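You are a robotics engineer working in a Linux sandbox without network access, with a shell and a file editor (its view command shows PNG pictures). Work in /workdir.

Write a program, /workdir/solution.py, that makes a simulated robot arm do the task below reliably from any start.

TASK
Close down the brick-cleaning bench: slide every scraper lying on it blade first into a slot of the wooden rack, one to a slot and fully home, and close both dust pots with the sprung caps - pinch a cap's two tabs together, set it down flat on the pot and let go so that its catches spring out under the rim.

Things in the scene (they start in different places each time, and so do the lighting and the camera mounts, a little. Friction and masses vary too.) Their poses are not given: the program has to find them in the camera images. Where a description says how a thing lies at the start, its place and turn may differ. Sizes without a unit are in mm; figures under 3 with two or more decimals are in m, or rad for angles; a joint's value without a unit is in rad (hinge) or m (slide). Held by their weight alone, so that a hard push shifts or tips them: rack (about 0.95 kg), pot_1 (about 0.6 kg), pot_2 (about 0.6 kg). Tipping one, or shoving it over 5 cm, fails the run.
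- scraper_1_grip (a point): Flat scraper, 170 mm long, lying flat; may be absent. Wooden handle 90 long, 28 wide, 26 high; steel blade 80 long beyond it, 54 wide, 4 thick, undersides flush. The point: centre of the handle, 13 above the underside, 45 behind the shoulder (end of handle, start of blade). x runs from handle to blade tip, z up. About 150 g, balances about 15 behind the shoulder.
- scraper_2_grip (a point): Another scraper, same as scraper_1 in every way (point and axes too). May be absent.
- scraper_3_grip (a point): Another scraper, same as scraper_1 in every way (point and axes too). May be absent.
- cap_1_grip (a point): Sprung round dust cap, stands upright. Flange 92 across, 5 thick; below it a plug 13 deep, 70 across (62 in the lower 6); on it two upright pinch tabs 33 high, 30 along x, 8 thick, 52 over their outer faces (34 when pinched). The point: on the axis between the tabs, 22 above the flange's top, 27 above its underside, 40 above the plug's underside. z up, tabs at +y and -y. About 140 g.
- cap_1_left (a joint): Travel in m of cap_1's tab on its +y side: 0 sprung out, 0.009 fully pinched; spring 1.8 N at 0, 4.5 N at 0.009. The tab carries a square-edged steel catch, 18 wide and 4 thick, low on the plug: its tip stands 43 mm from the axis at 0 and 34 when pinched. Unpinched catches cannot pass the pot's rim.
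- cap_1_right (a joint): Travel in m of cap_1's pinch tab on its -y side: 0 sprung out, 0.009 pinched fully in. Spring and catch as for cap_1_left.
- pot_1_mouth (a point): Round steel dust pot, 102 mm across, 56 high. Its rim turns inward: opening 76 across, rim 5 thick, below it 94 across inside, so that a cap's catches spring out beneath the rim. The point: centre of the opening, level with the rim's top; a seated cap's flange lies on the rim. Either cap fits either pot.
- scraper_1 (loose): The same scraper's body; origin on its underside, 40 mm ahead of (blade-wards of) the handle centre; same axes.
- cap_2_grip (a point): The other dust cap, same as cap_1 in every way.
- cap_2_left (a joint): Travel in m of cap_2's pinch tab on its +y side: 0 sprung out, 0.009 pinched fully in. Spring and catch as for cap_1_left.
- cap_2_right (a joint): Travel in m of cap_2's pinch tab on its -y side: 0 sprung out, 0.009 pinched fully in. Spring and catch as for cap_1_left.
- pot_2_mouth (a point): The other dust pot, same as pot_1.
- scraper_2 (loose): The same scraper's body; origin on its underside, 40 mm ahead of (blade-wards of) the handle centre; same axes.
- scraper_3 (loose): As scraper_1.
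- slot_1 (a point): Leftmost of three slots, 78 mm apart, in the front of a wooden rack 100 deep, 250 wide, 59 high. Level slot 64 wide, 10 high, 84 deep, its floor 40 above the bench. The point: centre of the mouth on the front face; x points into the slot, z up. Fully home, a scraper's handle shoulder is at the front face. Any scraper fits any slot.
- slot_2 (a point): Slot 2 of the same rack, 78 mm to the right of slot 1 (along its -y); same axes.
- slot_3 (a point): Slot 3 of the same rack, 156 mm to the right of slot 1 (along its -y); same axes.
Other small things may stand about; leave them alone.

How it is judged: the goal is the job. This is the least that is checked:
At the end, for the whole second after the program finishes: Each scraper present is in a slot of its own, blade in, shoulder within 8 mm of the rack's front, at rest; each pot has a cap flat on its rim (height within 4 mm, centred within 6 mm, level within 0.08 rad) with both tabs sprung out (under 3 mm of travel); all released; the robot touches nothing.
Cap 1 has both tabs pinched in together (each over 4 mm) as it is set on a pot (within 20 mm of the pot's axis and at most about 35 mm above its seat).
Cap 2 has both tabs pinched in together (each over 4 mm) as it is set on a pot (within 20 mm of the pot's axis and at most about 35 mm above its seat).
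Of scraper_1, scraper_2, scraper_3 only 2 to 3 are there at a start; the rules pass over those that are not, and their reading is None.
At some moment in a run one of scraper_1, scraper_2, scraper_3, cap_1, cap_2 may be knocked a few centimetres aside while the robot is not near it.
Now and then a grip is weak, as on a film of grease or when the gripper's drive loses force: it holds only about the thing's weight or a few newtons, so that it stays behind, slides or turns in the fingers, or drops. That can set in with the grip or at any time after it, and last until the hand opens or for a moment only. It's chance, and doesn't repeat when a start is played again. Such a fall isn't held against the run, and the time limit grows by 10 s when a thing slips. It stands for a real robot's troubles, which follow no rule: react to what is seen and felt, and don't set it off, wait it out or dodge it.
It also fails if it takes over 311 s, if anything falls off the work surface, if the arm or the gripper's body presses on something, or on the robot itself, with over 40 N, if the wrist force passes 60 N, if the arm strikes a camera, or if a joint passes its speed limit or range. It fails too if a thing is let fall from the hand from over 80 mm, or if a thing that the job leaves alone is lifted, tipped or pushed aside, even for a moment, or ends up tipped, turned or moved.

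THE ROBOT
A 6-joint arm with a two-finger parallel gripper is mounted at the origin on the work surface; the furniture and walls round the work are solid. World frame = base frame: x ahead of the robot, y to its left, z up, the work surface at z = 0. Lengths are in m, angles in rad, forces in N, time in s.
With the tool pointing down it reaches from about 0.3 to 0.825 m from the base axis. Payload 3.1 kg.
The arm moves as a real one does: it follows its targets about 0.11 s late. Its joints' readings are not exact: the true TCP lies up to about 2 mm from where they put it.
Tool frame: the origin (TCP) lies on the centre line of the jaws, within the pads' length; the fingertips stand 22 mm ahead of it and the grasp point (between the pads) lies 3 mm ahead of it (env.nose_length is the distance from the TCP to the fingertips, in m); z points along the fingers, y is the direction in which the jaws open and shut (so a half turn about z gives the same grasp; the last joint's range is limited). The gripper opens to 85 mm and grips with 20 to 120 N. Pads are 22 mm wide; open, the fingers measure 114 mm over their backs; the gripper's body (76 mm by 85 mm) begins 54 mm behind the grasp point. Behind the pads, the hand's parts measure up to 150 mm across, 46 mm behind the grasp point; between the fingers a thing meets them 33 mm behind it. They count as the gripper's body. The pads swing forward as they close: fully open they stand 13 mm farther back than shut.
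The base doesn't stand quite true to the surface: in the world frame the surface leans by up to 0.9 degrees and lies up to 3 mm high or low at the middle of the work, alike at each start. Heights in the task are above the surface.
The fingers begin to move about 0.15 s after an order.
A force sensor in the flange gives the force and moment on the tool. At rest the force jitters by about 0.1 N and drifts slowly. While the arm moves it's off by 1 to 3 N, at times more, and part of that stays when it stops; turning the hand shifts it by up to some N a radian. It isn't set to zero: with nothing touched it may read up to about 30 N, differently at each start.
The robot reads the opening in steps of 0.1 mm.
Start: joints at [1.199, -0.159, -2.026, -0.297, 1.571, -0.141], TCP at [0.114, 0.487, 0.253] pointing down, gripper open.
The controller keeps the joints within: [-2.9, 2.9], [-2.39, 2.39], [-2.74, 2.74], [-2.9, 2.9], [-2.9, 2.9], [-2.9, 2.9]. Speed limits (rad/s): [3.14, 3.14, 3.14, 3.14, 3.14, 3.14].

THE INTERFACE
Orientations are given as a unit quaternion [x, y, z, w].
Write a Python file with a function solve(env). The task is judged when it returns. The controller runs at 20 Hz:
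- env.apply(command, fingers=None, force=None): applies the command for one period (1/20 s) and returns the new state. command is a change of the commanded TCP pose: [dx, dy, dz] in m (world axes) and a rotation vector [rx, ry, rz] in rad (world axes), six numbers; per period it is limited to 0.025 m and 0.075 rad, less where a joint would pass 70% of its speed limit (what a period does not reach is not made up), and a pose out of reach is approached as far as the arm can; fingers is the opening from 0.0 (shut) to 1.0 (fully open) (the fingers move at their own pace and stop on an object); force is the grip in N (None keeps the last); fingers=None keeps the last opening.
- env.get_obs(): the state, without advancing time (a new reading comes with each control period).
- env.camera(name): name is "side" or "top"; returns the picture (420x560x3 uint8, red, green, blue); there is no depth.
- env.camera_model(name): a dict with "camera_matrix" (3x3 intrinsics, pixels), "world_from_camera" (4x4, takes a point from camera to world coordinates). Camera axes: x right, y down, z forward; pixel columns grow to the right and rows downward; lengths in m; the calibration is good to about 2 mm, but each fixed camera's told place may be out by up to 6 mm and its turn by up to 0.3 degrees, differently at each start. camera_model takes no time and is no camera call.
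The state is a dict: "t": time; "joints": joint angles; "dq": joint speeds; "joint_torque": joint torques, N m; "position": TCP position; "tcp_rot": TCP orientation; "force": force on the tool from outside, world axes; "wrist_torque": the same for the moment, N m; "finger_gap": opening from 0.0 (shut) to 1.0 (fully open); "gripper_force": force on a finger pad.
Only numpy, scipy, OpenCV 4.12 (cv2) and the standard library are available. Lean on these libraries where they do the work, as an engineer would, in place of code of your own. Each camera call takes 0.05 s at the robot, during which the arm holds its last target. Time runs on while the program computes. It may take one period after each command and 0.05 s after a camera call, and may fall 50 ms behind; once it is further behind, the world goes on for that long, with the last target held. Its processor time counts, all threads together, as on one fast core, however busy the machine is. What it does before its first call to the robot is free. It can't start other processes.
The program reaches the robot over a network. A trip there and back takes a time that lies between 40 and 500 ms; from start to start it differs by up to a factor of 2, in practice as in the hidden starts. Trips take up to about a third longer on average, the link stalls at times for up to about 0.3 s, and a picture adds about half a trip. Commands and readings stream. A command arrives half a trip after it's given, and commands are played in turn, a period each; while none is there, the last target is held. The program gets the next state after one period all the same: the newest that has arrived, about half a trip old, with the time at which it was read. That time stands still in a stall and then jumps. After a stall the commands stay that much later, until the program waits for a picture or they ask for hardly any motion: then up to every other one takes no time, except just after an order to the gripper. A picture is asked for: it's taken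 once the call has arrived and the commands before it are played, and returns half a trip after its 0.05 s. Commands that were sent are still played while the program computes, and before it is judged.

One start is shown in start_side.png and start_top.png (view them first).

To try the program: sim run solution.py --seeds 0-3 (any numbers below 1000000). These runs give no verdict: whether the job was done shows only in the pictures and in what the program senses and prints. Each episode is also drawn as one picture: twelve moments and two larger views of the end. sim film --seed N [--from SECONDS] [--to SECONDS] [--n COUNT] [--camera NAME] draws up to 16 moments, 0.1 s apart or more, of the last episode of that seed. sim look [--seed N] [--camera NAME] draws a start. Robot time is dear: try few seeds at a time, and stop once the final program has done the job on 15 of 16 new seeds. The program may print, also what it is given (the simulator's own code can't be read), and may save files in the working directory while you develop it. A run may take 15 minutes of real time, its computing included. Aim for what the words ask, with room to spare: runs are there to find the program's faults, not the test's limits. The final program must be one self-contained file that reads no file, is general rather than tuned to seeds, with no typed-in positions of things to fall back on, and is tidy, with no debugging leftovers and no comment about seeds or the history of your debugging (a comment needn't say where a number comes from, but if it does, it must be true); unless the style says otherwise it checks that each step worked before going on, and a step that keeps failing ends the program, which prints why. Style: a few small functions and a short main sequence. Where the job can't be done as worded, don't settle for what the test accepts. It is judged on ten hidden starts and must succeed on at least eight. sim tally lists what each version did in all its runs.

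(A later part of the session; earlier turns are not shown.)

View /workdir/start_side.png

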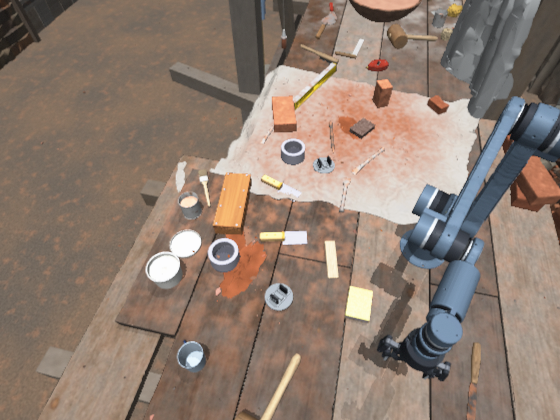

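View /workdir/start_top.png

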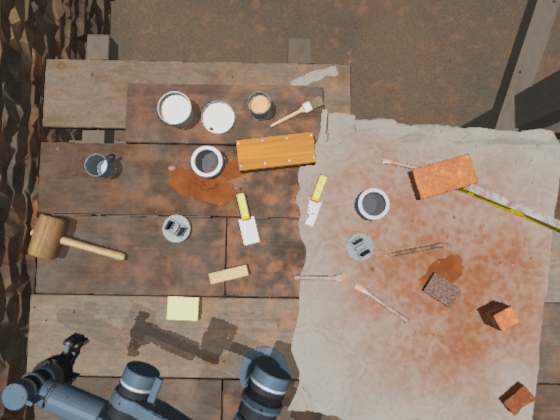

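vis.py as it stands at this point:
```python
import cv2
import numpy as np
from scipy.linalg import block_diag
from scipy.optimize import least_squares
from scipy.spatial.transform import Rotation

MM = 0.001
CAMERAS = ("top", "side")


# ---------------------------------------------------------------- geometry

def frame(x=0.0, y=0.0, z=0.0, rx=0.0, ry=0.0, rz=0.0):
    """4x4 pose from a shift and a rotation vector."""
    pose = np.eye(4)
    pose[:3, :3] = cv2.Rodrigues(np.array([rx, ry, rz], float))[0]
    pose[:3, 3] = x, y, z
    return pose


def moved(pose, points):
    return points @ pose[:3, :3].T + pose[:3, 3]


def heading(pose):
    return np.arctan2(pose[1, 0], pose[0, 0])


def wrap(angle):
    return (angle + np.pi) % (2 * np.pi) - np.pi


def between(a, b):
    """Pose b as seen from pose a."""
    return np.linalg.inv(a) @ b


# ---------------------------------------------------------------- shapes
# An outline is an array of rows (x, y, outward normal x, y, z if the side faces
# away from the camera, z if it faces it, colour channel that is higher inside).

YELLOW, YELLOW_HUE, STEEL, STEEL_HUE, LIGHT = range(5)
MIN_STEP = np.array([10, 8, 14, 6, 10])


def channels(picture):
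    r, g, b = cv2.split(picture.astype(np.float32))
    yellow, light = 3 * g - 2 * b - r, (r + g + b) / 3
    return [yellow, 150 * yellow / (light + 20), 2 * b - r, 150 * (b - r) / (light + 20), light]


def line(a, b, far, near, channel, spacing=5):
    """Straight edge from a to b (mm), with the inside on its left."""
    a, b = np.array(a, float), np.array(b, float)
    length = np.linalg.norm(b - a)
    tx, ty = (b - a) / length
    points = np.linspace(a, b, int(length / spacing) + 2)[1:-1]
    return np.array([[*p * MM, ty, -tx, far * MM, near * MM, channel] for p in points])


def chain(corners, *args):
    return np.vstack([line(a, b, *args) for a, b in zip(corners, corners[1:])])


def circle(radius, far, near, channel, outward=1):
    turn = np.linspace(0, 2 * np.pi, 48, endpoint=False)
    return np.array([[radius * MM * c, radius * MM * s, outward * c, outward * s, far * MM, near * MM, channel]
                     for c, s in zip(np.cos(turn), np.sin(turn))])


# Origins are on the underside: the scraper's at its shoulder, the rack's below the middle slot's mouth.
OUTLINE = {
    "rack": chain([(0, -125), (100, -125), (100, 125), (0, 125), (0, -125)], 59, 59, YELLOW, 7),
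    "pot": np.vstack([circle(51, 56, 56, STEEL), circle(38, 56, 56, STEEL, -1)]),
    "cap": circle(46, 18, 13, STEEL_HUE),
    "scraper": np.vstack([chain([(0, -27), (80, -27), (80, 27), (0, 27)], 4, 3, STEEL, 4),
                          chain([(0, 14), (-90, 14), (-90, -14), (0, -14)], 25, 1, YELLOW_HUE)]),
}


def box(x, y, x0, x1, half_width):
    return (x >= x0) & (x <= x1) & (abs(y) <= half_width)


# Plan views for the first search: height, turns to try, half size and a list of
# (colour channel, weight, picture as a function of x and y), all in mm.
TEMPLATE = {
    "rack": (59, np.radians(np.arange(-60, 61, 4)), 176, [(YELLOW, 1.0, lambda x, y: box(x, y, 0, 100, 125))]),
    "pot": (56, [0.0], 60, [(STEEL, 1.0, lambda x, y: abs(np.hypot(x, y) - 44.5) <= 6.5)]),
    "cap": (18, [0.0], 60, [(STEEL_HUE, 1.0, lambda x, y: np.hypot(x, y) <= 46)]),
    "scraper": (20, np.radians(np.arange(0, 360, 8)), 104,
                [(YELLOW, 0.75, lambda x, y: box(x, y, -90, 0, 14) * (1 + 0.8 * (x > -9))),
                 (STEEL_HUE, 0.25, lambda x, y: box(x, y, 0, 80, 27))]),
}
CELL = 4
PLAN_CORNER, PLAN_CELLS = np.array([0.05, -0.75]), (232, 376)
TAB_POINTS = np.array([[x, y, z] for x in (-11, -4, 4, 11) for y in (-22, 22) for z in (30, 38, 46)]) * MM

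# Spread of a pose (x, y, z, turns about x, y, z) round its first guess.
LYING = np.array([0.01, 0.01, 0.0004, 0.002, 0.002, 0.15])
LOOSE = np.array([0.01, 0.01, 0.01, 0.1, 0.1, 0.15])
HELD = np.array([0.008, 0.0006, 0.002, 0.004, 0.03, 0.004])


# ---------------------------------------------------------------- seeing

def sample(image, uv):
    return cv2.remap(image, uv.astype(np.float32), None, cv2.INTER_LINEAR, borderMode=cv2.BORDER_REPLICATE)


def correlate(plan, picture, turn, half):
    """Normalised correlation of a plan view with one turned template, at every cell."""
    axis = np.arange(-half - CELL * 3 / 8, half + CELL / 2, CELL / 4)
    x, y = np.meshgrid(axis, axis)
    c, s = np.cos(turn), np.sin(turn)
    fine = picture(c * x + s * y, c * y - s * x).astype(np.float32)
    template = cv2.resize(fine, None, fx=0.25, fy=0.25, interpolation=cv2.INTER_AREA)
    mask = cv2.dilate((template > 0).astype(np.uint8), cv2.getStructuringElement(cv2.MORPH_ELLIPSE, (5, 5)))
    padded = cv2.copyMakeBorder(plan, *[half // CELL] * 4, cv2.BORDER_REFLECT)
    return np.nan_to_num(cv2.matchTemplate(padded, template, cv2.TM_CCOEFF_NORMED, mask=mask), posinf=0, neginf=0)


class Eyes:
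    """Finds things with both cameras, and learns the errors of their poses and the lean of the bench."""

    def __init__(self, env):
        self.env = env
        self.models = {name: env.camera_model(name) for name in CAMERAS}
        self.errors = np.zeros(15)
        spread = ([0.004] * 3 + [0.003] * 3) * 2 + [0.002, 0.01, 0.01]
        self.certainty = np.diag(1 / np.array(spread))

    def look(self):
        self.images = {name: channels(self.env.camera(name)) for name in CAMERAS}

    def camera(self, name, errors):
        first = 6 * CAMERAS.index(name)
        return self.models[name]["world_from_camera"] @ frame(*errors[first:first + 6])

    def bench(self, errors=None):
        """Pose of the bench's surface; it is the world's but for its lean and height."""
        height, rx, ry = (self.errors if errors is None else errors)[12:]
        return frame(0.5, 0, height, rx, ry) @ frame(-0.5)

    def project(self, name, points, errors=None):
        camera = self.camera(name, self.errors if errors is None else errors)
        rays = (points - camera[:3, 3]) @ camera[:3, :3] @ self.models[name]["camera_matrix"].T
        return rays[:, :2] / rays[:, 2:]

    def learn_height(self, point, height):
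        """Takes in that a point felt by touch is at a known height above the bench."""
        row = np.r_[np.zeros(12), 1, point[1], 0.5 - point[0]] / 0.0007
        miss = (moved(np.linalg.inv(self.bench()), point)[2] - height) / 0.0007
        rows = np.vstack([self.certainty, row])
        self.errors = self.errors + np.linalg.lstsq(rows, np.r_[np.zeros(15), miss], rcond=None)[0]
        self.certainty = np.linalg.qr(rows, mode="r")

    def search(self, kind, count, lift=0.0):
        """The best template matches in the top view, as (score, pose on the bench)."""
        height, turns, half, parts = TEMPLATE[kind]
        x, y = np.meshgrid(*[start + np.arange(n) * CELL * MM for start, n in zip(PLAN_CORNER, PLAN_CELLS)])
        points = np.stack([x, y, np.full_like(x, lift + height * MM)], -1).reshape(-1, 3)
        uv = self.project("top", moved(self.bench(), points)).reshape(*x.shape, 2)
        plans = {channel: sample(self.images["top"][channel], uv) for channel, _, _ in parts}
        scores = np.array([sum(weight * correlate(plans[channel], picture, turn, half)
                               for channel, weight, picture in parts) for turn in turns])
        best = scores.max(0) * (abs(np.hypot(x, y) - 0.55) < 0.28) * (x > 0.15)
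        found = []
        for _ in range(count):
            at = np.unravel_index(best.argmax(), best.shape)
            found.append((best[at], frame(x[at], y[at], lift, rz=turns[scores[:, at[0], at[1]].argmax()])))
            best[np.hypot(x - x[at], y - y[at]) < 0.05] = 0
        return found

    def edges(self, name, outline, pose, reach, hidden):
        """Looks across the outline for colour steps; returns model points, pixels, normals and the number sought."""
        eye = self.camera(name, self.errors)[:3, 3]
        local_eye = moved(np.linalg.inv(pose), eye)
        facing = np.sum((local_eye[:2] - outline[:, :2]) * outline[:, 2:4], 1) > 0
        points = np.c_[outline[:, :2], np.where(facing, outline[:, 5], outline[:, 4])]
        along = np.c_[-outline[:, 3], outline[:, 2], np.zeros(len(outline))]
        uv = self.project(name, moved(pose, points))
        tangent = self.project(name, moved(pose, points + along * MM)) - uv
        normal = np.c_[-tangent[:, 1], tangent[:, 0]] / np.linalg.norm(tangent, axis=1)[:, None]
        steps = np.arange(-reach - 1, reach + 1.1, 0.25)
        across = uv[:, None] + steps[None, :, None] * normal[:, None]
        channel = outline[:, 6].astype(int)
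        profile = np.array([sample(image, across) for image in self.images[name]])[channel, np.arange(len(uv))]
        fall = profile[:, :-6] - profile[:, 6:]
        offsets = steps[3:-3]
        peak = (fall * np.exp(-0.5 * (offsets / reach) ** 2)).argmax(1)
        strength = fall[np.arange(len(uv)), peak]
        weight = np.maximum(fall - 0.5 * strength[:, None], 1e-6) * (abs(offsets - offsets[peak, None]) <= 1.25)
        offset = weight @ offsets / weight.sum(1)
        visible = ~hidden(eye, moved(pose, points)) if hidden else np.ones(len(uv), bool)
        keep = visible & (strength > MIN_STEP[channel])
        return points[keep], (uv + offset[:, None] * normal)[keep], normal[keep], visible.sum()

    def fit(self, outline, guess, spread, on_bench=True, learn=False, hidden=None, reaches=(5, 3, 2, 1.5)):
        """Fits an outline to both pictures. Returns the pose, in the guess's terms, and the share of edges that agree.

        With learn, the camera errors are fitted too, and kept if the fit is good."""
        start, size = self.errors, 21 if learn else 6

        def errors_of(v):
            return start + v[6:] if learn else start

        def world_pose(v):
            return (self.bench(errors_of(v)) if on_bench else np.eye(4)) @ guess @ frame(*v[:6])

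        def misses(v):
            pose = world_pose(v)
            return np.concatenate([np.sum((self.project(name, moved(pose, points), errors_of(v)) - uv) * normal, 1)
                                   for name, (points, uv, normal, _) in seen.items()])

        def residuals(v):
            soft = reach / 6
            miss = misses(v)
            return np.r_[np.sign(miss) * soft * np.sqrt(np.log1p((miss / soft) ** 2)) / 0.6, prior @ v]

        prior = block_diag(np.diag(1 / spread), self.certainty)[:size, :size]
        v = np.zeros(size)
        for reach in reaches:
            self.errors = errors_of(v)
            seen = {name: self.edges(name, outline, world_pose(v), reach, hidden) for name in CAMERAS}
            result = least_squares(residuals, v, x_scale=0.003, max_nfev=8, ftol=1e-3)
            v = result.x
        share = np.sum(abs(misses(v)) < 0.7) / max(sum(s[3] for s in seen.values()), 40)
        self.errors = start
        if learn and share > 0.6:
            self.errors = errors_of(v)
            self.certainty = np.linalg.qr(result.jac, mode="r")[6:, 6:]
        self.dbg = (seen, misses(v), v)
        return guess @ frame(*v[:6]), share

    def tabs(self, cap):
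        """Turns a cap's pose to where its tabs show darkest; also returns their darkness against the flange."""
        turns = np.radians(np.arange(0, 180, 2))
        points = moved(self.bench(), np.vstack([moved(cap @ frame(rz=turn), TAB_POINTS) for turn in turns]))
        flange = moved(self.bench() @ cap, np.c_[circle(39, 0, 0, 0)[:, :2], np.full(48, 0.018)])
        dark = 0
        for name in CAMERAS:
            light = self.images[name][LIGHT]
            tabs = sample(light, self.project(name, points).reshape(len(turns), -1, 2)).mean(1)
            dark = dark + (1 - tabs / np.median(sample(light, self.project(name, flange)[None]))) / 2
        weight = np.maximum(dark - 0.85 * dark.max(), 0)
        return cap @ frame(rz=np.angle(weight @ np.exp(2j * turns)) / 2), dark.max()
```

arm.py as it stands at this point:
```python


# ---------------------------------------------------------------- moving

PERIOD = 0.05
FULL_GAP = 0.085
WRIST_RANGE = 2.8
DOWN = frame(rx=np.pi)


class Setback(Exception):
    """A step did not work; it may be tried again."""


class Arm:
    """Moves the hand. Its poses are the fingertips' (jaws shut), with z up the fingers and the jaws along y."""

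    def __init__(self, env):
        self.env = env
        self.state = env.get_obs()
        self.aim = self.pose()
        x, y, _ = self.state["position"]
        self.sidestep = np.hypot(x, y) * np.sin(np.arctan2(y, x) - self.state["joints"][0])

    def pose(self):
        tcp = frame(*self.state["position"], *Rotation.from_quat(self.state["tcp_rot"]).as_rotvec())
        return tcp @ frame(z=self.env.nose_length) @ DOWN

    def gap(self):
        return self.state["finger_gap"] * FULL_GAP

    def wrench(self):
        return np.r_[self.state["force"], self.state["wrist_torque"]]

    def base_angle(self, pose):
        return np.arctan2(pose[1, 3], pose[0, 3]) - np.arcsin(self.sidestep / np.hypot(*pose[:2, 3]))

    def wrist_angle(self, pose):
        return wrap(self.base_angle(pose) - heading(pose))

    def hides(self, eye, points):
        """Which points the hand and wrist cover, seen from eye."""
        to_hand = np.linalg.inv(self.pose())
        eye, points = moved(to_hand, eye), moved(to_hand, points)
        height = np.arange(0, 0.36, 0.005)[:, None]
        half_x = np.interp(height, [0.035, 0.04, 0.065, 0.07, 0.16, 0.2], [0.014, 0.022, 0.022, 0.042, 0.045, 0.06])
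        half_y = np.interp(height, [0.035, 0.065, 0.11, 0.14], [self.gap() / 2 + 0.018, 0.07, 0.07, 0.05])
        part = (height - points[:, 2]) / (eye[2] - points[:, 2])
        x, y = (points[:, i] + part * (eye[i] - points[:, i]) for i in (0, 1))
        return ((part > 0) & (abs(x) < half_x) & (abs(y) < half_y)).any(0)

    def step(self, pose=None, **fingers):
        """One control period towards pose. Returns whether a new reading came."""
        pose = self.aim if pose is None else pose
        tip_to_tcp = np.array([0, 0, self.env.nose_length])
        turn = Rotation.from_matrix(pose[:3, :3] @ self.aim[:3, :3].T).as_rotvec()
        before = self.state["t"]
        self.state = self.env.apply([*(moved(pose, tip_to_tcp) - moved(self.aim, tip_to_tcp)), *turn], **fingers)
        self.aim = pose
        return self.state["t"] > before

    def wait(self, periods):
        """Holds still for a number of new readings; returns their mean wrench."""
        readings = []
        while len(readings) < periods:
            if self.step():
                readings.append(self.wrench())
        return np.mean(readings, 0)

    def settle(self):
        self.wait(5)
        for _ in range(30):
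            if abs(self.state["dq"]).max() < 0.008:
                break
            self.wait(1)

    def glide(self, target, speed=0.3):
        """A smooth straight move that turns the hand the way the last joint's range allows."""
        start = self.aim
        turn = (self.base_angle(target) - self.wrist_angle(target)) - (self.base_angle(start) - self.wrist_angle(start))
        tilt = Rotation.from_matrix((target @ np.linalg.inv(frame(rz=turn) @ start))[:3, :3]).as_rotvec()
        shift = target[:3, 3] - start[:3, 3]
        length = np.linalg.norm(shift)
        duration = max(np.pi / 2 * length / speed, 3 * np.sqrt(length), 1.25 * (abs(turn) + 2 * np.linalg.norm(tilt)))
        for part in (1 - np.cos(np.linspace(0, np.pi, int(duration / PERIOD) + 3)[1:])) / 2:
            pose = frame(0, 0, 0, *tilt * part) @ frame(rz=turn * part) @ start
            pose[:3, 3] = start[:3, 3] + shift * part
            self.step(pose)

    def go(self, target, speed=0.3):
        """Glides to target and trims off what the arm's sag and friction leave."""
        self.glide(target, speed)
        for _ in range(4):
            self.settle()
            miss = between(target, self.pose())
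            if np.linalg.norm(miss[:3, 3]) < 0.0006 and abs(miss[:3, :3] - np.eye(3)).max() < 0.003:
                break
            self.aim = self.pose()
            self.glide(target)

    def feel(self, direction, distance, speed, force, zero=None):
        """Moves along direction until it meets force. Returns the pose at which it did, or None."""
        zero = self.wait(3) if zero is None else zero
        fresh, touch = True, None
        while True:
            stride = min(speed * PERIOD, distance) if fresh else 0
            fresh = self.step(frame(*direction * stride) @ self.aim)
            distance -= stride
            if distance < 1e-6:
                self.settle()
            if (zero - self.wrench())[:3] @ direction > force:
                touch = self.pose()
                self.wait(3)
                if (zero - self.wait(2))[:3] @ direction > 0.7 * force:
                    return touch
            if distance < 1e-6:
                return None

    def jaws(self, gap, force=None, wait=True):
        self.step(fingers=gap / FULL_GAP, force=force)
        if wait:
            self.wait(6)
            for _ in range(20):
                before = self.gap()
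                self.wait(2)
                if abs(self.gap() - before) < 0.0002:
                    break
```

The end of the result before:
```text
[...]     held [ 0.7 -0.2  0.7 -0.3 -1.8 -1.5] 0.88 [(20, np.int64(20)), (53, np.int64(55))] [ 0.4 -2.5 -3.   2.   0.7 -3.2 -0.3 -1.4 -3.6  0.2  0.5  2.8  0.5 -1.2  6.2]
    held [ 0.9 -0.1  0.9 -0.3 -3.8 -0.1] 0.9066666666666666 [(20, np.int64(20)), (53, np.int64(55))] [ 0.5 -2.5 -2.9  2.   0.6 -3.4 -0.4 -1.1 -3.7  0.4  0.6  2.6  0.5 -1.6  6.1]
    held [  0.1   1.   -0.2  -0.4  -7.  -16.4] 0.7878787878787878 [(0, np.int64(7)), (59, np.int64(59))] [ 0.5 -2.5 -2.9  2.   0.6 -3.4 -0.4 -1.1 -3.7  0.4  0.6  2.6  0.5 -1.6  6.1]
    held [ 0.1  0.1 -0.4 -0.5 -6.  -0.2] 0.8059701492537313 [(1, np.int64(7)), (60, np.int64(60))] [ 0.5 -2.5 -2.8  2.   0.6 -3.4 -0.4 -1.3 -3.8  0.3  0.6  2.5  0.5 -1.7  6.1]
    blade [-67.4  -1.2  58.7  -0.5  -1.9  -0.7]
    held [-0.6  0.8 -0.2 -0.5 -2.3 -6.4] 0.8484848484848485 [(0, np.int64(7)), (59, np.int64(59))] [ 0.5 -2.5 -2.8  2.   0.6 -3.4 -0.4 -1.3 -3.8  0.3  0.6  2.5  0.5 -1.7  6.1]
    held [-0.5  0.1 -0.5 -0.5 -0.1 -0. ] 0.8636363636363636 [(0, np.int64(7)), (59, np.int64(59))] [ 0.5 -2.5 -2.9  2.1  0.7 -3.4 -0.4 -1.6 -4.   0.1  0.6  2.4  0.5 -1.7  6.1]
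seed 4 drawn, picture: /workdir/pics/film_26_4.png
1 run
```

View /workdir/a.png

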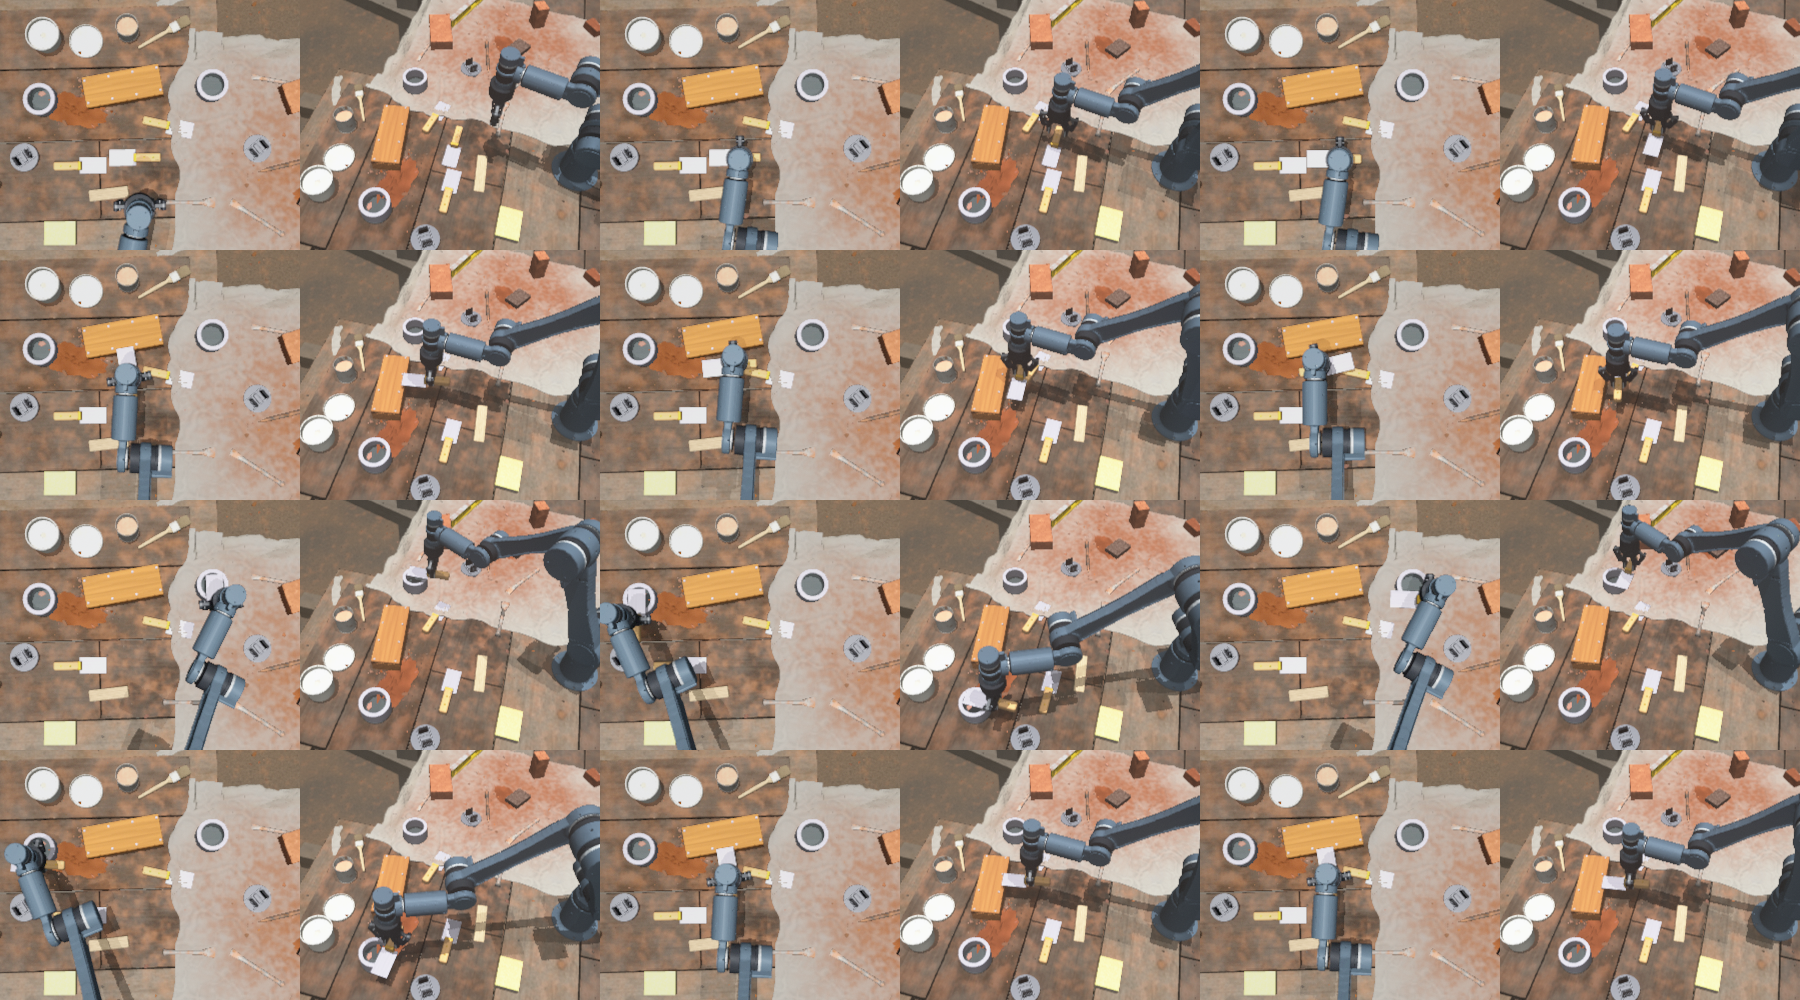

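```bash
cd /workdir; python3 - <<'E'
s=open('vis.py').read()
a=s.index('# Origins are on');b=s.index('def box(')
s=s[:a]+'''# Origins are on the underside: the scraper's at its shoulder, the rack's below the middle slot's mouth.
RACK = chain([(0, -125), (100, -125), (100, 125), (0, 125), (0, -125)], 59, 59, YELLOW, 7)
POT_MOUTH = circle(38, 56, 56, STEEL, -1)
POT = np.vstack([circle(51, 56, 56, STEEL), POT_MOUTH])
CAP = circle(46, 18, 13, STEEL_HUE)
BLADE = chain([(0, -27), (80, -27), (80, 27), (0, 27)], 4, 3, STEEL, 4)
HANDLE = chain([(0, 14), (-90, 14), (-90, -14), (0, -14)], 25, 1, YELLOW_HUE)
SCRAPER = np.vstack([BLADE, HANDLE])


'''+s[b:]
s=s.replace('''TAB_POINTS = np.array([[x, y, z] for x in (-11, -4, 4, 11) for y in (-22, 22) for z in (30, 38, 46)]) * MM
''','''TAB_POINTS = np.array([[x, y, z] for x in (-11, -4, 4, 11) for y in (-22, 22) for z in (30, 38, 46)]) * MM
FLANGE_POINTS = np.array([[x, y, 18] for x, y in [(0, 0), (24, 0), (-24, 0), (36, 14), (36, -14), (-36, 14), (-36, -14),
                                                  (22, 32), (22, -32), (-22, 32), (-22, -32)]]) * MM
''')
s=s.replace("HELD = np.array([0.008, 0.0006, 0.002, 0.004, 0.03, 0.004])","HELD = np.array([0.008, 0.0006, 0.002, 0.004, 0.03, 0.01])\nSLOTTED = np.array([0.02, 0.003, 0.001, 0.01, 0.03, 0.04])")
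s=s[:s.index('    def tabs(')]+'''    def tabs(self, cap, shifts=((0, 0, 0),), turns=60):
        """Turns and shifts a cap's pose to where its tabs show darkest; also returns their contrast with the flange."""
        angles = np.linspace(0, np.pi, turns, endpoint=False)
        model = np.array([moved(frame(rz=angle), np.vstack([TAB_POINTS, FLANGE_POINTS])) for angle in angles])
        points = moved(self.bench() @ cap, (np.array(shifts)[:, None, None] + model).reshape(-1, 3))
        contrast = 0
        for name in CAMERAS:
            light = sample(self.images[name][LIGHT], self.project(name, points).reshape(-1, model.shape[1], 2))
            tabs, flange = np.split(light, [len(TAB_POINTS)], axis=1)
            contrast = contrast + (1 - tabs.mean(1) / flange.mean(1)).reshape(len(shifts), turns) / 2
        best = contrast.max(1).argmax()
        weight = np.exp(20 * contrast[best])
        return cap @ frame(*shifts[best], rz=np.angle(weight @ np.exp(2j * angles)) / 2), contrast.max()
'''
s=s.replace("        self.dbg = (seen, misses(v), v)\n","")
open('vis.py','w').write(s)
s=open('arm.py').read()
s=s.replace("[0.035, 0.04, 0.065, 0.07, 0.16, 0.2], [0.014, 0.022, 0.022, 0.042, 0.045, 0.06]","[0.035, 0.04, 0.065, 0.07], [0.014, 0.022, 0.022, 0.042]").replace("0.07, 0.07, 0.05])","0.07, 0.07, 0.042])").replace("WRIST_RANGE = 2.8","WRIST_RANGE = 2.85")
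open('arm.py','w').write(s)
E
cat > job.py <<'E'


# ---------------------------------------------------------------- the job
# Poses from here on are in the bench's frame.

RACK_HEIGHT, SLOT_FLOOR, SLOT_PITCH = 0.059, 0.040, 0.078
BLADE_LENGTH, BLADE_LEVEL = 0.080, 0.043
FLANGE_TOP, CAP_SEAT = 0.018, 0.043
SCRAPER_GRIP, CAP_GRIP = frame(-0.024, 0, 0.005), frame(z=0.021)
HANDLE_GAPS, PINCHED_GAPS = (0.022, 0.031), (0.030, 0.0365)
CAP_OPENING, CAP_OPENING_SETBACK = 0.066, 0.0064
SENSOR_HEIGHT = 0.193
TRAVEL_HEIGHT = 0.13
LOOKOUT = frame(0.31, 0, 0.2)
HALF_TURN = frame(rz=np.pi)
TIME_LIMIT, MAX_SETBACKS = 290, 5


def at_height(pose, z):
    return frame(*pose[:2, 3], z, rz=heading(pose))


def apart(a, b):
    return np.linalg.norm(a[:2, 3] - b[:2, 3])


def spine(scraper, front=BLADE_LENGTH):
    """Plan positions along a scraper, from the end of its handle forwards."""
    return moved(scraper, np.linspace([-0.09, 0, 0], [front, 0, 0], 10))[:, :2]


def require(condition, why):
    if not condition:
        raise Setback(why)


class Job:
    def __init__(self, env):
        self.eyes, self.arm = Eyes(env), Arm(env)
        self.used_slots, self.closed_pots = set(), set()
        self.on_rack = None
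        self.hold = self.origin = None
        self.calibrated = False
        self.scraper_count = 2

    # Finding things

    def find_fixtures(self):
        eyes = self.eyes
        eyes.look()
        self.rack, share = eyes.fit(RACK, eyes.search("rack", 1)[0][1], LYING, learn=True, reaches=(8, 5, 3, 2, 1.5))
        require(share > 0.6, "the rack is not to be seen")
        pots = [eyes.fit(POT, guess, LYING, learn=True) for _, guess in eyes.search("pot", 4)]
        self.pots = [pot for pot, share in pots if share > 0.6][:2]
        require(len(self.pots) == 2, "two pots are not to be seen")
        self.find_scrapers()

    def refit(self, outline, pose):
        """A standing thing's pose in the latest pictures, or the old one if it is not seen well."""
        fitted, share = self.eyes.fit(outline, pose, LYING, hidden=self.arm.hides)
        return at_height(fitted, 0) if share > 0.5 else pose

    def slot(self, number):
        return self.rack @ frame(y=number * SLOT_PITCH)

    def resting_pose(self, outline, guess):
        """Fits a thing flat on the bench or, where that is clearly better, propped on something."""
        flat = self.eyes.fit(outline, guess, LYING)
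        if flat[1] > 0.8:
            return flat
        ray = self.eyes.camera("top", self.eyes.errors)[:3, 3] - guess[:3, 3]
        propped = max((self.eyes.fit(outline, frame(*ray * z / ray[2]) @ guess, LOOSE) for z in (0.005, 0.025, 0.05)),
                      key=lambda fit: fit[1])
        return propped if propped[1] > max(flat[1] + 0.2, 0.7) else flat

    def find_scrapers(self):
        """Sets slotted (slot number: pose of its scraper) and loose (poses of the other scrapers)."""
        self.slotted, self.loose = {}, []
        for number in self.used_slots:
            guesses = [self.slot(number) @ frame(-out, 0, SLOT_FLOOR, ry=-0.006 / (BLADE_LENGTH - out))
                       for out in (0, 0.02, 0.04, 0.055)]
            pose, share = max((self.eyes.fit(HANDLE, guess, SLOTTED) for guess in guesses), key=lambda fit: fit[1])
            print('   slot',number,six(between(self.slot(number),pose)),share) #D
            if share > 0.55:
                self.slotted[number] = pose
        if self.on_rack is not None:
            pose, share = self.eyes.fit(BLADE, self.on_rack, LYING)
            self.loose += [pose] * bool(share > 0.7)
        for score, guess in self.eyes.search("scraper", 8):
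            known = self.loose + list(self.slotted.values())
            if score > 0.6 and all(cdist(spine(guess, 0), spine(other, 0)).min(1).mean() > 0.025 for other in known):
                pose, share = self.resting_pose(SCRAPER, guess)
                print('   scr',six(pose),'%.2f %.2f'%(score,share)) if score+share>1.1 else 0 #D
                self.loose += [pose] * bool(score + share > 1.3)
        self.scraper_count = min(3, max(self.scraper_count, len(self.loose) + len(self.slotted)))

    def find_caps(self):
        """Sets perched (pot number: pose of the cap on it) and caps (poses of the other caps)."""
        self.perched, self.caps = {}, []
        for number, pot in enumerate(self.pots):
            if self.eyes.fit(POT_MOUTH, pot, LYING)[1] > 0.7:
                self.pots[number] = self.refit(POT, pot)
                continue
            across = np.arange(-0.024, 0.025, 0.003)
            shifts = [(x, y, z) for x in across for y in across for z in (0, 0.006, 0.012)]
            cap, contrast = self.eyes.tabs(at_height(pot, CAP_SEAT), shifts, 18)
            print('   perched',number,six(between(pot,cap)),contrast) #D
            if contrast > 0.35:
                self.perched[number] = self.eyes.tabs(cap)[0]
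        self.closed_pots &= set(self.perched)
        for score, guess in self.eyes.search("cap", 6):
            if score > 0.65 and all(apart(guess, other) > 0.05 for other in self.pots + self.caps):
                pose, share = self.resting_pose(CAP, guess)
                pose, contrast = self.eyes.tabs(pose)
                print('   cap',six(pose),'%.2f %.2f %.2f'%(score,share,contrast)) if share>.4 else 0 #D
                self.caps += [pose] * bool(share > 0.5 and contrast > 0.3)

    def survey(self):
        self.travel(LOOKOUT)
        self.eyes.look()
        self.rack = self.refit(RACK, self.rack)
        self.find_scrapers()
        self.find_caps()

    # Moves shared by the steps

    def hand(self):
        return between(self.eyes.bench(), self.arm.pose())

    def go(self, pose, speed=0.3):
        self.arm.go(self.eyes.bench() @ pose, speed)

    def glide(self, pose, speed=0.3):
        self.arm.glide(self.eyes.bench() @ pose, speed)

    def rise_to(self, z):
        self.arm.glide(frame(z=max(z - self.hand()[2, 3], 0)) @ self.arm.aim)

    def travel(self, pose):
        """Takes the empty hand over everything to pose."""
        self.rise_to(TRAVEL_HEIGHT)
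        self.glide(at_height(pose, max(pose[2, 3], TRAVEL_HEIGHT)))
        self.go(pose)

    def carry(self, pose):
        """Takes the held thing, just clear of everything else, to above pose."""
        height = 0.105 if self.perched else 0.08
        self.rise_to(height - self.hold[2, 3])
        self.go(at_height(pose, height) @ np.linalg.inv(self.hold), 0.2)

    def lower(self, z, speed, force, zero=None):
        """Feels downwards until the hand is at height z. Returns its pose on contact, or None."""
        touch = self.arm.feel(-self.eyes.bench()[:3, 2], max(self.hand()[2, 3] - z, 0), speed, force, zero)
        return None if touch is None else between(self.eyes.bench(), touch)

    def approach(self, outline, thing, grip, opening):
        """Hovers over a thing and makes sure that it has not been knocked away meanwhile."""
        self.arm.jaws(opening, wait=False)
        self.travel(frame(z=0.05) @ thing @ grip)
        if outline is not None:
            self.eyes.look()
            pose, share = self.eyes.fit(outline, thing, LYING, hidden=self.arm.hides)
            print('   hover',six(between(thing,pose)),share) #D
            require(share > 0.35 and apart(pose, thing) < 0.005, "the thing is no longer where it was seen")

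    def grip(self, thing, force, gaps):
        self.arm.jaws(0, force)
        self.gaps, self.origin = gaps, thing
        shift = between(self.hand(), thing)[:3, 3]
        self.hold = frame(shift[0], 0, shift[2])
        print('   grip',self.arm.gap(),self.arm.state['gripper_force'],shift*1e3) #D
        self.check_grip()

    def check_grip(self):
        require(self.gaps[0] < self.arm.gap() < self.gaps[1], f"the jaws are {self.arm.gap() / MM:.0f} mm apart")

    def release(self):
        self.arm.jaws(CAP_OPENING if self.gaps is PINCHED_GAPS else 0.046)
        self.hold = None

    def set_down(self, pose):
        self.carry(pose)
        self.lower(pose[2, 3] - self.hold[2, 3] - 0.001, 0.025, 4)
        self.release()

    def recover(self):
        """Frees the hand: puts back what it still holds, or opens it where the thing has stayed."""
        if self.hold is not None:
            if self.arm.gap() > 0.015 and self.origin is not None:
                self.set_down(self.origin)
            else:
                self.release()

    def feel_bench_height(self):
        self.arm.jaws(0, 20, wait=False)
        self.travel(self.rack @ frame(0.05, 0, RACK_HEIGHT + 0.012))
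        touch = self.lower(RACK_HEIGHT - 0.012, 0.01, 3)
        require(touch is not None, "the top of the rack was not felt")
        self.eyes.learn_height(moved(self.eyes.bench(), touch[:3, 3]), RACK_HEIGHT)

    # Scrapers

    def choose_scraper(self):
        """The scraper and slot that leave most room round the things still to be picked up."""
        def room(choice):
            scraper, number = choice
            others = [spine(other) for other in self.loose if other is not scraper]
            handle, lane = spine(self.slot(number), 0), spine(self.slot(number) @ frame(-0.09))
            standing = np.array([thing[:2, 3] for thing in self.pots + self.caps])
            distances = [cdist(handle, other).min() for other in others] + [cdist(lane, standing).min() - 0.04]
            return min(min(distances), 0.1) - 0.05 * cdist(spine(scraper), spine(self.rack, 0)).min()
        return max(((s, n) for s in self.loose for n in (1, -1, 0) if n not in self.slotted), key=room)

    def pick_scraper(self, scraper, outline, turn=np.eye(4)):
        self.approach(outline, scraper, SCRAPER_GRIP @ turn, 0.05 if self.calibrated else 0.056)
        goal = (scraper @ SCRAPER_GRIP)[2, 3]
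        touch = self.lower(goal, 0.03, 6)
        if touch is not None:
            print('   touched',touch[2,3]) #D
            require(touch[2, 3] < goal + 0.008, "the fingers met something on the way to the handle")
            self.go(frame(z=0.002) @ touch)
        self.grip(scraper, 90, HANDLE_GAPS)
        self.hold = self.hold @ turn

    def check_scraper(self, learn=True):
        """Looks at the scraper in the hand: has it stayed put? The sight also ties the cameras to the arm."""
        self.check_grip()
        self.eyes.look()
        expected = self.arm.pose() @ self.hold
        pose, share = self.eyes.fit(SCRAPER, expected, HELD * [1, 1 if self.calibrated else 8, 1, 1, 3, 1], False,
                                    hidden=self.arm.hides)
        slip = between(expected, pose)
        print('   held',six(slip),'%.2f'%share,self.arm.state['gripper_force']) #D
        require(share > 0.45 and abs(slip[0, 3]) < 0.012 and abs(slip[2, 3]) < 0.006 and abs(slip[2, 0]) < 0.08,
                "the scraper has slipped in the fingers")
        pose, _ = self.eyes.fit(SCRAPER, expected, HELD, False, learn, self.arm.hides)
        slip = between(expected, pose)
        self.hold = self.hold @ frame(slip[0, 3], rz=heading(slip) / 2)
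        self.rack = self.refit(RACK, self.rack)

    def place(self, pose):
        self.go(pose @ np.linalg.inv(self.hold))

    def gauge_blade(self, number):
        """Rests the blade's tip on the rack to learn its height; an error is split between shift and tilt."""
        self.place(self.slot(number) @ frame(0.012 - BLADE_LENGTH, 0, RACK_HEIGHT + 0.009))
        touch = self.lower(self.hand()[2, 3] - 0.018, 0.008, 2)
        require(touch is not None, "the blade did not feel the top of the rack")
        error = moved(touch @ self.hold, np.array([0.075, 0, 0]))[2] - RACK_HEIGHT
        print('   gauge',error*1e3) #D
        require(abs(error) < 0.006, "the blade is not level in the fingers")
        self.hold = frame(z=-error / 2, ry=error / 2 / 0.1) @ self.hold
        self.glide(self.slot(number) @ frame(0.012 - BLADE_LENGTH, 0, RACK_HEIGHT + 0.008) @ np.linalg.inv(self.hold))

    def slide_home(self, number):
        """Pushes the held scraper along the slot until the shoulder meets the rack, and lets go."""
        def out():
            return -between(self.slot(number), self.hand() @ self.hold)[0, 3]
        inwards = (self.eyes.bench() @ self.rack)[:3, 0]
        self.used_slots.add(number)
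        zero = self.arm.wait(3)
        for goal, speed in ((BLADE_LENGTH - 0.008, 0.012), (0.008, 0.03), (-0.003, 0.008)):
            if out() > goal and self.arm.feel(inwards, out() - goal, speed, 3.5, zero) is not None:
                break
        left = out()
        print('   slid',six(between(self.slot(number), self.hand() @ self.hold)),self.arm.wrench()-zero,self.arm.gap()) #D
        if left > 0.045:
            self.arm.glide(frame(*inwards * (left - BLADE_LENGTH - 0.015)) @ self.arm.aim, 0.05)
            raise Setback("the blade did not enter the slot")
        self.arm.glide(frame(z=-0.002) @ self.arm.aim)
        self.release()
        require(left < 0.006, "the scraper stuck short of home")

    def stow_scraper(self):
        scraper, number = self.choose_scraper()
        outline = BLADE if scraper[2, 3] > 0.04 else SCRAPER
        if abs(self.arm.wrist_angle(scraper @ SCRAPER_GRIP)) > WRIST_RANGE:
            return self.turn_scraper(scraper, outline)
        self.pick_scraper(scraper, outline)
        self.carry(scraper)
        self.check_scraper()
        before_slot = frame(-BLADE_LENGTH - 0.012)
        if not self.calibrated:
            self.carry(self.rack @ before_slot @ frame(rz=np.pi / 2))
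            self.check_scraper()
        self.carry(self.slot(number) @ before_slot)
        self.check_scraper()
        self.calibrated = True
        self.gauge_blade(number)
        self.place(self.slot(number) @ before_slot @ frame(z=RACK_HEIGHT + 0.008))
        require(self.lower(BLADE_LEVEL - self.hold[2, 3], 0.025, 5) is None, "something is in front of the slot")
        self.check_scraper(learn=False)
        self.place(self.slot(number) @ before_slot @ frame(z=BLADE_LEVEL))
        self.slide_home(number)

    def turn_scraper(self, scraper, outline):
        """The wrist cannot face a blade that points at the base: takes it backwards and lays it along the rack."""
        self.pick_scraper(scraper, outline, HALF_TURN)
        self.carry(scraper)
        self.check_scraper()
        self.on_rack = self.rack @ frame(0.05, 0, RACK_HEIGHT, rz=np.pi / 2)
        self.set_down(self.on_rack)

    def push_scraper_home(self, number):
        scraper = self.slotted[number]
        self.pick_scraper(scraper, None)
        self.origin = None
        out = between(self.slot(number), scraper)[0, 3]
        self.glide(self.slot(number) @ frame(out, 0, BLADE_LEVEL) @ np.linalg.inv(self.hold), 0.03)
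        self.slide_home(number)

    # Caps

    def press_flange(self, cap):
        """Presses the open fingers on a cap's flange. Returns the height of the cap's underside."""
        zero = self.arm.wait(3)
        flange = cap[2, 3] + FLANGE_TOP - CAP_OPENING_SETBACK
        touch = self.lower(flange + 0.012, 0.03, 5, zero)
        if touch is None:
            touch = self.lower(flange - 0.012, 0.012, 4, zero)
        require(touch is not None, "the cap's flange was not felt")
        height = touch[2, 3] + CAP_OPENING_SETBACK - FLANGE_TOP
        print('   press',height*1e3) #D
        require(height < cap[2, 3] + 0.016, "the fingers met something above the cap's flange")
        return height

    def pick_cap(self, cap, outline):
        cap = min(cap, cap @ HALF_TURN, key=lambda pose: abs(self.arm.wrist_angle(pose)))
        self.approach(outline, cap, CAP_GRIP, CAP_OPENING)
        height = self.press_flange(cap)
        if abs(cap[2, 3]) < 0.002 and abs(height) < 0.005:
            self.eyes.learn_height(moved(self.eyes.bench(), np.r_[cap[:2, 3], height]), 0)
        else:
            cap = frame(z=height - cap[2, 3]) @ cap
        self.go(cap @ CAP_GRIP)
        self.grip(cap, 40, PINCHED_GAPS)

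    def seat_cap(self, pot):
        """Lowers the pinched cap into the pot; where the rim is in the way, the wrist's moment tells on which side."""
        target = frame(*pot[:2, 3], rz=heading(self.origin))
        self.carry(target)
        for _ in range(5):
            self.check_grip()
            self.place(at_height(target, CAP_SEAT + 0.018))
            zero = self.arm.wait(4)
            touch = self.lower(CAP_SEAT - 0.005 - self.hold[2, 3], 0.012, 5, zero)
            above = np.inf if touch is None else (touch @ self.hold)[2, 3] - CAP_SEAT
            fx, fy, fz, mx, my, _ = self.arm.wait(4) - zero
            lever = SENSOR_HEIGHT + 0.014
            side = np.array([-my - lever * fx, mx - lever * fy])
            print('   seat',above*1e3,np.array([fx,fy,fz]),side/fz*1e3,self.arm.gap()) #D
            if touch is None or above < 0.0035:
                return
            target = frame(*side / np.linalg.norm(side) * (-0.003 if above < 0.0115 else -0.006)) @ target
            self.rise_to(CAP_SEAT + 0.018 - self.hold[2, 3])
        raise Setback("the cap does not go into the pot")

    def close_pot(self):
        waiting = [n for n in range(2) if n not in self.closed_pots]
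        number = next((n for n in waiting if n in self.perched), None)
        if number is not None:
            self.pick_cap(self.perched[number], None)
        else:
            require(self.caps, "no cap is to be seen")
            cap, number = min(((c, n) for c in self.caps for n in waiting), key=lambda p: apart(p[0], self.pots[p[1]]))
            self.pick_cap(cap, CAP)
        self.seat_cap(self.pots[number])
        self.release()
        height = self.press_flange(at_height(self.pots[number], CAP_SEAT))
        require(abs(height - CAP_SEAT) < 0.0035, "the cap is not flat on the rim")
        self.closed_pots.add(number)

    def next_step(self):
        """What is to be done next by the last survey, or None when all is done."""
        for number, scraper in self.slotted.items():
            if between(self.slot(number), scraper)[0, 3] < -0.005:
                return lambda: self.push_scraper_home(number)
        if self.loose and len(self.slotted) < 3:
            return self.stow_scraper
        if len(self.closed_pots) < 2:
            return self.close_pot
        require(len(self.slotted) >= self.scraper_count, "a scraper is missing")
        return None


def solve(env):
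    job = Job(env)
    try:
        job.find_fixtures()
        job.feel_bench_height()
    except Setback as why:
        print(f"Stopped: {why}.")
        return
    setbacks = 0
    while setbacks < MAX_SETBACKS and job.arm.state["t"] < TIME_LIMIT:
        try:
            job.survey()
            step = job.next_step()
            print('%.1f'%job.arm.state['t'],getattr(step,'__name__',0),job.eyes.errors*1e3) #D
            if step is None:
                print("Done: every scraper is home and both pots are closed.")
                return
            step()
            setbacks = 0
        except Setback as why:
            print(f"Setback at {job.arm.state['t']:.0f} s: {why}.")
            setbacks += 1
            job.recover()
    job.rise_to(TRAVEL_HEIGHT)
    print("Stopped: " + ("the same step keeps failing." if setbacks >= MAX_SETBACKS else "out of time."))
E
sed -i 's/^from scipy.spatial.transform/from scipy.spatial.distance import cdist\n&/' vis.py
cat > dbg.py <<'E'

np.set_printoptions(precision=1,suppress=True,linewidth=200)
def six(T): return np.r_[T[:3,3],Rotation.from_matrix(T[:3,:3]).as_rotvec()]*1e3
E
cat vis.py arm.py job.py dbg.py > dev.py; time sim run dev.py --seeds 4
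```

```text
seed 4: ran (194.98 s, 12.53 s of it while the program computed)
  peaks (forces smoothed over 0.04 s; joint_speed as a share of its limit): {'wrist_N': 13.85, 'joint_speed': 0.5}
  printed:
       scr [ 435.7   22.     0.     0.    -0.3 1551.2] 0.86 0.97
       scr [  414.4   190.6     0.      0.1    -0.1 -1586.2] 0.85 0.96
       scr [  536.2  -100.      0.      0.     -0.1 -1812. ] 0.80 0.72
       scr [ 436.    22.1    0.1    0.    -0.3 1550.4] 0.87 0.96
       scr [  414.6   190.6     0.1    -0.     -0.2 -1585.4] 0.84 0.96
       scr [  536.5  -100.      0.1    -0.     -0.2 -1812.4] 0.81 0.72
       cap [ 453.2 -385.8   -0.     0.2   -0.1  698.4] 0.97 0.91 0.61
       cap [446.9 376.5   0.1   0.1  -0.  585.6] 0.94 0.94 0.68
    14.5 stow_scraper [ 1.  -1.3 -4.   1.4  0.9 -2.6  0.8 -1.5 -4.1  0.4  1.3  2.8  0.6 -1.4  5.8]
       hover [-0.3  0.2  0.   0.1  0.  -2.3] 0.7407407407407407
       grip 0.025918032786885245 91.09649777412415 [24.1 -1.6 -7.5]
       held [ 0.4 -2.   0.6  0.1 79.  -1.5] 0.76 90.74052214622498
       held [ -0.6   0.4   0.2  -0.2 -18.6  -1.4] 1.00 90.51761984825134
       held [  0.6   0.   -0.8  -0.  -15.2  -0.6] 0.78 90.5778694152832
       gauge -1.0515320763213598
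       held [-0.4  0.1 -1.  -0.3 -1.9 -2.1] 0.83 90.5539083480835
       slid [ 2.9 -0.8 44.2 -1.8 -0.6 -0.4] [-1.3 -0.7 -0.1 -0.1  0.3  0. ] 0.025918032786885245
       slot -1 [   1.7    0.5   41.9   -0.4 -110.8   -4.4] 0.9024390243902439
       scr [ 438.2   22.2    0.1    0.    -0.3 1551.3] 0.89 0.97
       scr [  416.9   190.8     0.1     0.     -0.2 -1585.7] 0.86 0.96
       cap [449.1 376.8   0.1   0.1  -0.  585.8] 0.95 0.93 0.68
       cap [ 455.6 -385.6   -0.     0.2   -0.1  700.4] 0.95 0.91 0.61
    57.9 stow_scraper [ 0.9 -2.5 -3.8  2.2  0.9 -3.  -0.3 -1.5 -4.   0.6  0.5  3.   0.5 -1.6  5.6]
       hover [-0.1 -0.1  0.1  0.  -0.1  3.1] 1.0
       grip 0.025918032786885245 92.1904706954956 [23.8  1.7 -7.3]
       held [-1.3 -0.1  0.4 -0.3 20.3 -2. ] 1.00 91.5247642993927
       held [ 1.1  0.1 -0.4 -0.4 -8.7 -1.9] 0.88 91.53456687927246
       gauge -0.40779316874505617
       held [ 0.1  0.1 -0.2 -0.5  1.5 -1.6] 0.86 91.47549033164978
       slid [ 2.9  0.9 42.7  0.3  1.1  1.4] [-1.5  0.1 -0.8 -0.   0.3 -0. ] 0.025918032786885245
       slot 1 [  1.1   0.4  40.    0.1 -84.1   7.7] 0.8780487804878049
       slot -1 [   1.4    0.7   41.8    0.1 -109.3   -4.5] 0.926829268292683
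       scr [  416.8   190.5     0.1    -0.     -0.2 -1585.2] 0.86 0.95
       cap [ 455.7 -385.5    0.1    0.1   -0.   697.8] 0.94 0.94 0.61
       cap [448.9 376.6   0.1   0.   -0.  585.9] 0.94 0.94 0.68
    94.2 stow_scraper [ 0.8 -2.6 -3.4  2.1  0.9 -3.  -0.2 -1.9 -3.9  0.4  0.5  2.8  0.5 -1.9  5.8]
       hover [-0.4  0.1  0.   0.1  0.  -1.5] 0.9431818181818182
       grip 0.025918032786885245 92.06093072891235 [24.7 -1.6 -7.3]
       held [ 0.3 -0.2  0.8  0.3 28.7 -1.9] 0.99 91.46992206573486
       held [ -0.1   0.   -0.2  -0.5 -33.3  -3. ] 0.82 91.47831201553345
       gauge -0.8594753160749147
       held [ -0.1  -0.1  -0.5  -0.5 -15.2  -2.9] 0.84 91.44515991210938
       slid [ 2.7 -0.4 42.4 -0.2  0.8 -0.2] [-2.5 -1.1 -0.6 -0.1  0.5  0. ] 0.025918032786885245
       slot 0 [  0.9  -1.1  40.1  -1.8 -86.1  -3.3] 0.9146341463414634
       slot 1 [   1.     0.6   41.9   -0.3 -110.6   17.5] 0.9024390243902439
       slot -1 [   1.4    0.6   42.     0.3 -106.4   -6.7] 0.926829268292683
       cap [449.  376.5   0.    0.   -0.  585.5] 0.94 0.94 0.68
       cap [ 455.7 -385.2    0.1    0.1   -0.   698.2] 0.94 0.94 0.61
    129.1 close_pot [ 1.  -2.4 -2.7  2.3  0.8 -3.  -0.4 -1.8 -3.9  0.4  0.6  2.8  0.5 -2.5  5.9]
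       hover [ 0.3  0.2  0.  -0.   0.  -0. ] 1.0
       press 0.32259329937657166
       grip 0.030607962529274006 44.58426654338837 [ -1.4   0.7 -22.9]
       seat -0.2930470142439301 [-2.5 -0.8 10.4] [-11.3  -9.4] 0.030607962529274006
       press 42.62841413788217
       slot 0 [  1.4  -0.8  40.   -1.9 -80.5   1. ] 0.8902439024390244
       slot 1 [  0.8   0.3  40.    0.1 -83.6  11.9] 0.8780487804878049
       slot -1 [   1.1    0.4   42.     0.2 -106.1   -8.4] 0.926829268292683
       perched 1 [  3.    0.   43.    0.    0.  587.6] 0.6576953
       cap [ 455.7 -385.2    0.1    0.1   -0.   697.3] 0.94 0.96 0.61
    160.4 close_pot [ 1.  -2.4 -2.7  2.3  0.8 -3.  -0.4 -1.8 -3.8  0.4  0.6  2.8  0.6 -2.1  6.6]
       hover [  0.4  -0.5   0.1   0.   -0.  -62.4] 0.9074074074074074
       press 1.4905049139233641
       grip 0.030854800936768147 43.591017723083496 [  0.3  -0.6 -20.5]
       seat 0.04317345100520592 [-1.7  0.6  9.6] [-24.6  14.7] 0.030854800936768147
       press 43.12096960844902
       slot 0 [  0.9  -1.   40.1  -2.1 -80.2  -0.4] 0.9390243902439024
       slot 1 [  0.6   0.5  39.9   0.1 -85.   15.8] 0.9024390243902439
       slot -1 [  1.    0.3  40.   -0.1 -83.1 -10.2] 0.926829268292683
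       perched 0 [  0.    3.   43.    0.    0.  538.1] 0.6322615
       perched 1 [  3.    0.   43.    0.    0.  586.2] 0.6555439
    191.7 0 [ 1.  -2.4 -2.4  2.3  0.8 -3.  -0.5 -1.4 -4.1  0.7  0.8  2.7  1.2 -3.9  9. ]
    Done: every scraper is home and both pots are closed.
seed 4 drawn, picture: /workdir/pics/film_27_4.png
1 run

real	3m8.569s
user	0m0.024s
sys	0m0.004s
```

View /workdir/pics/film_27_4.png

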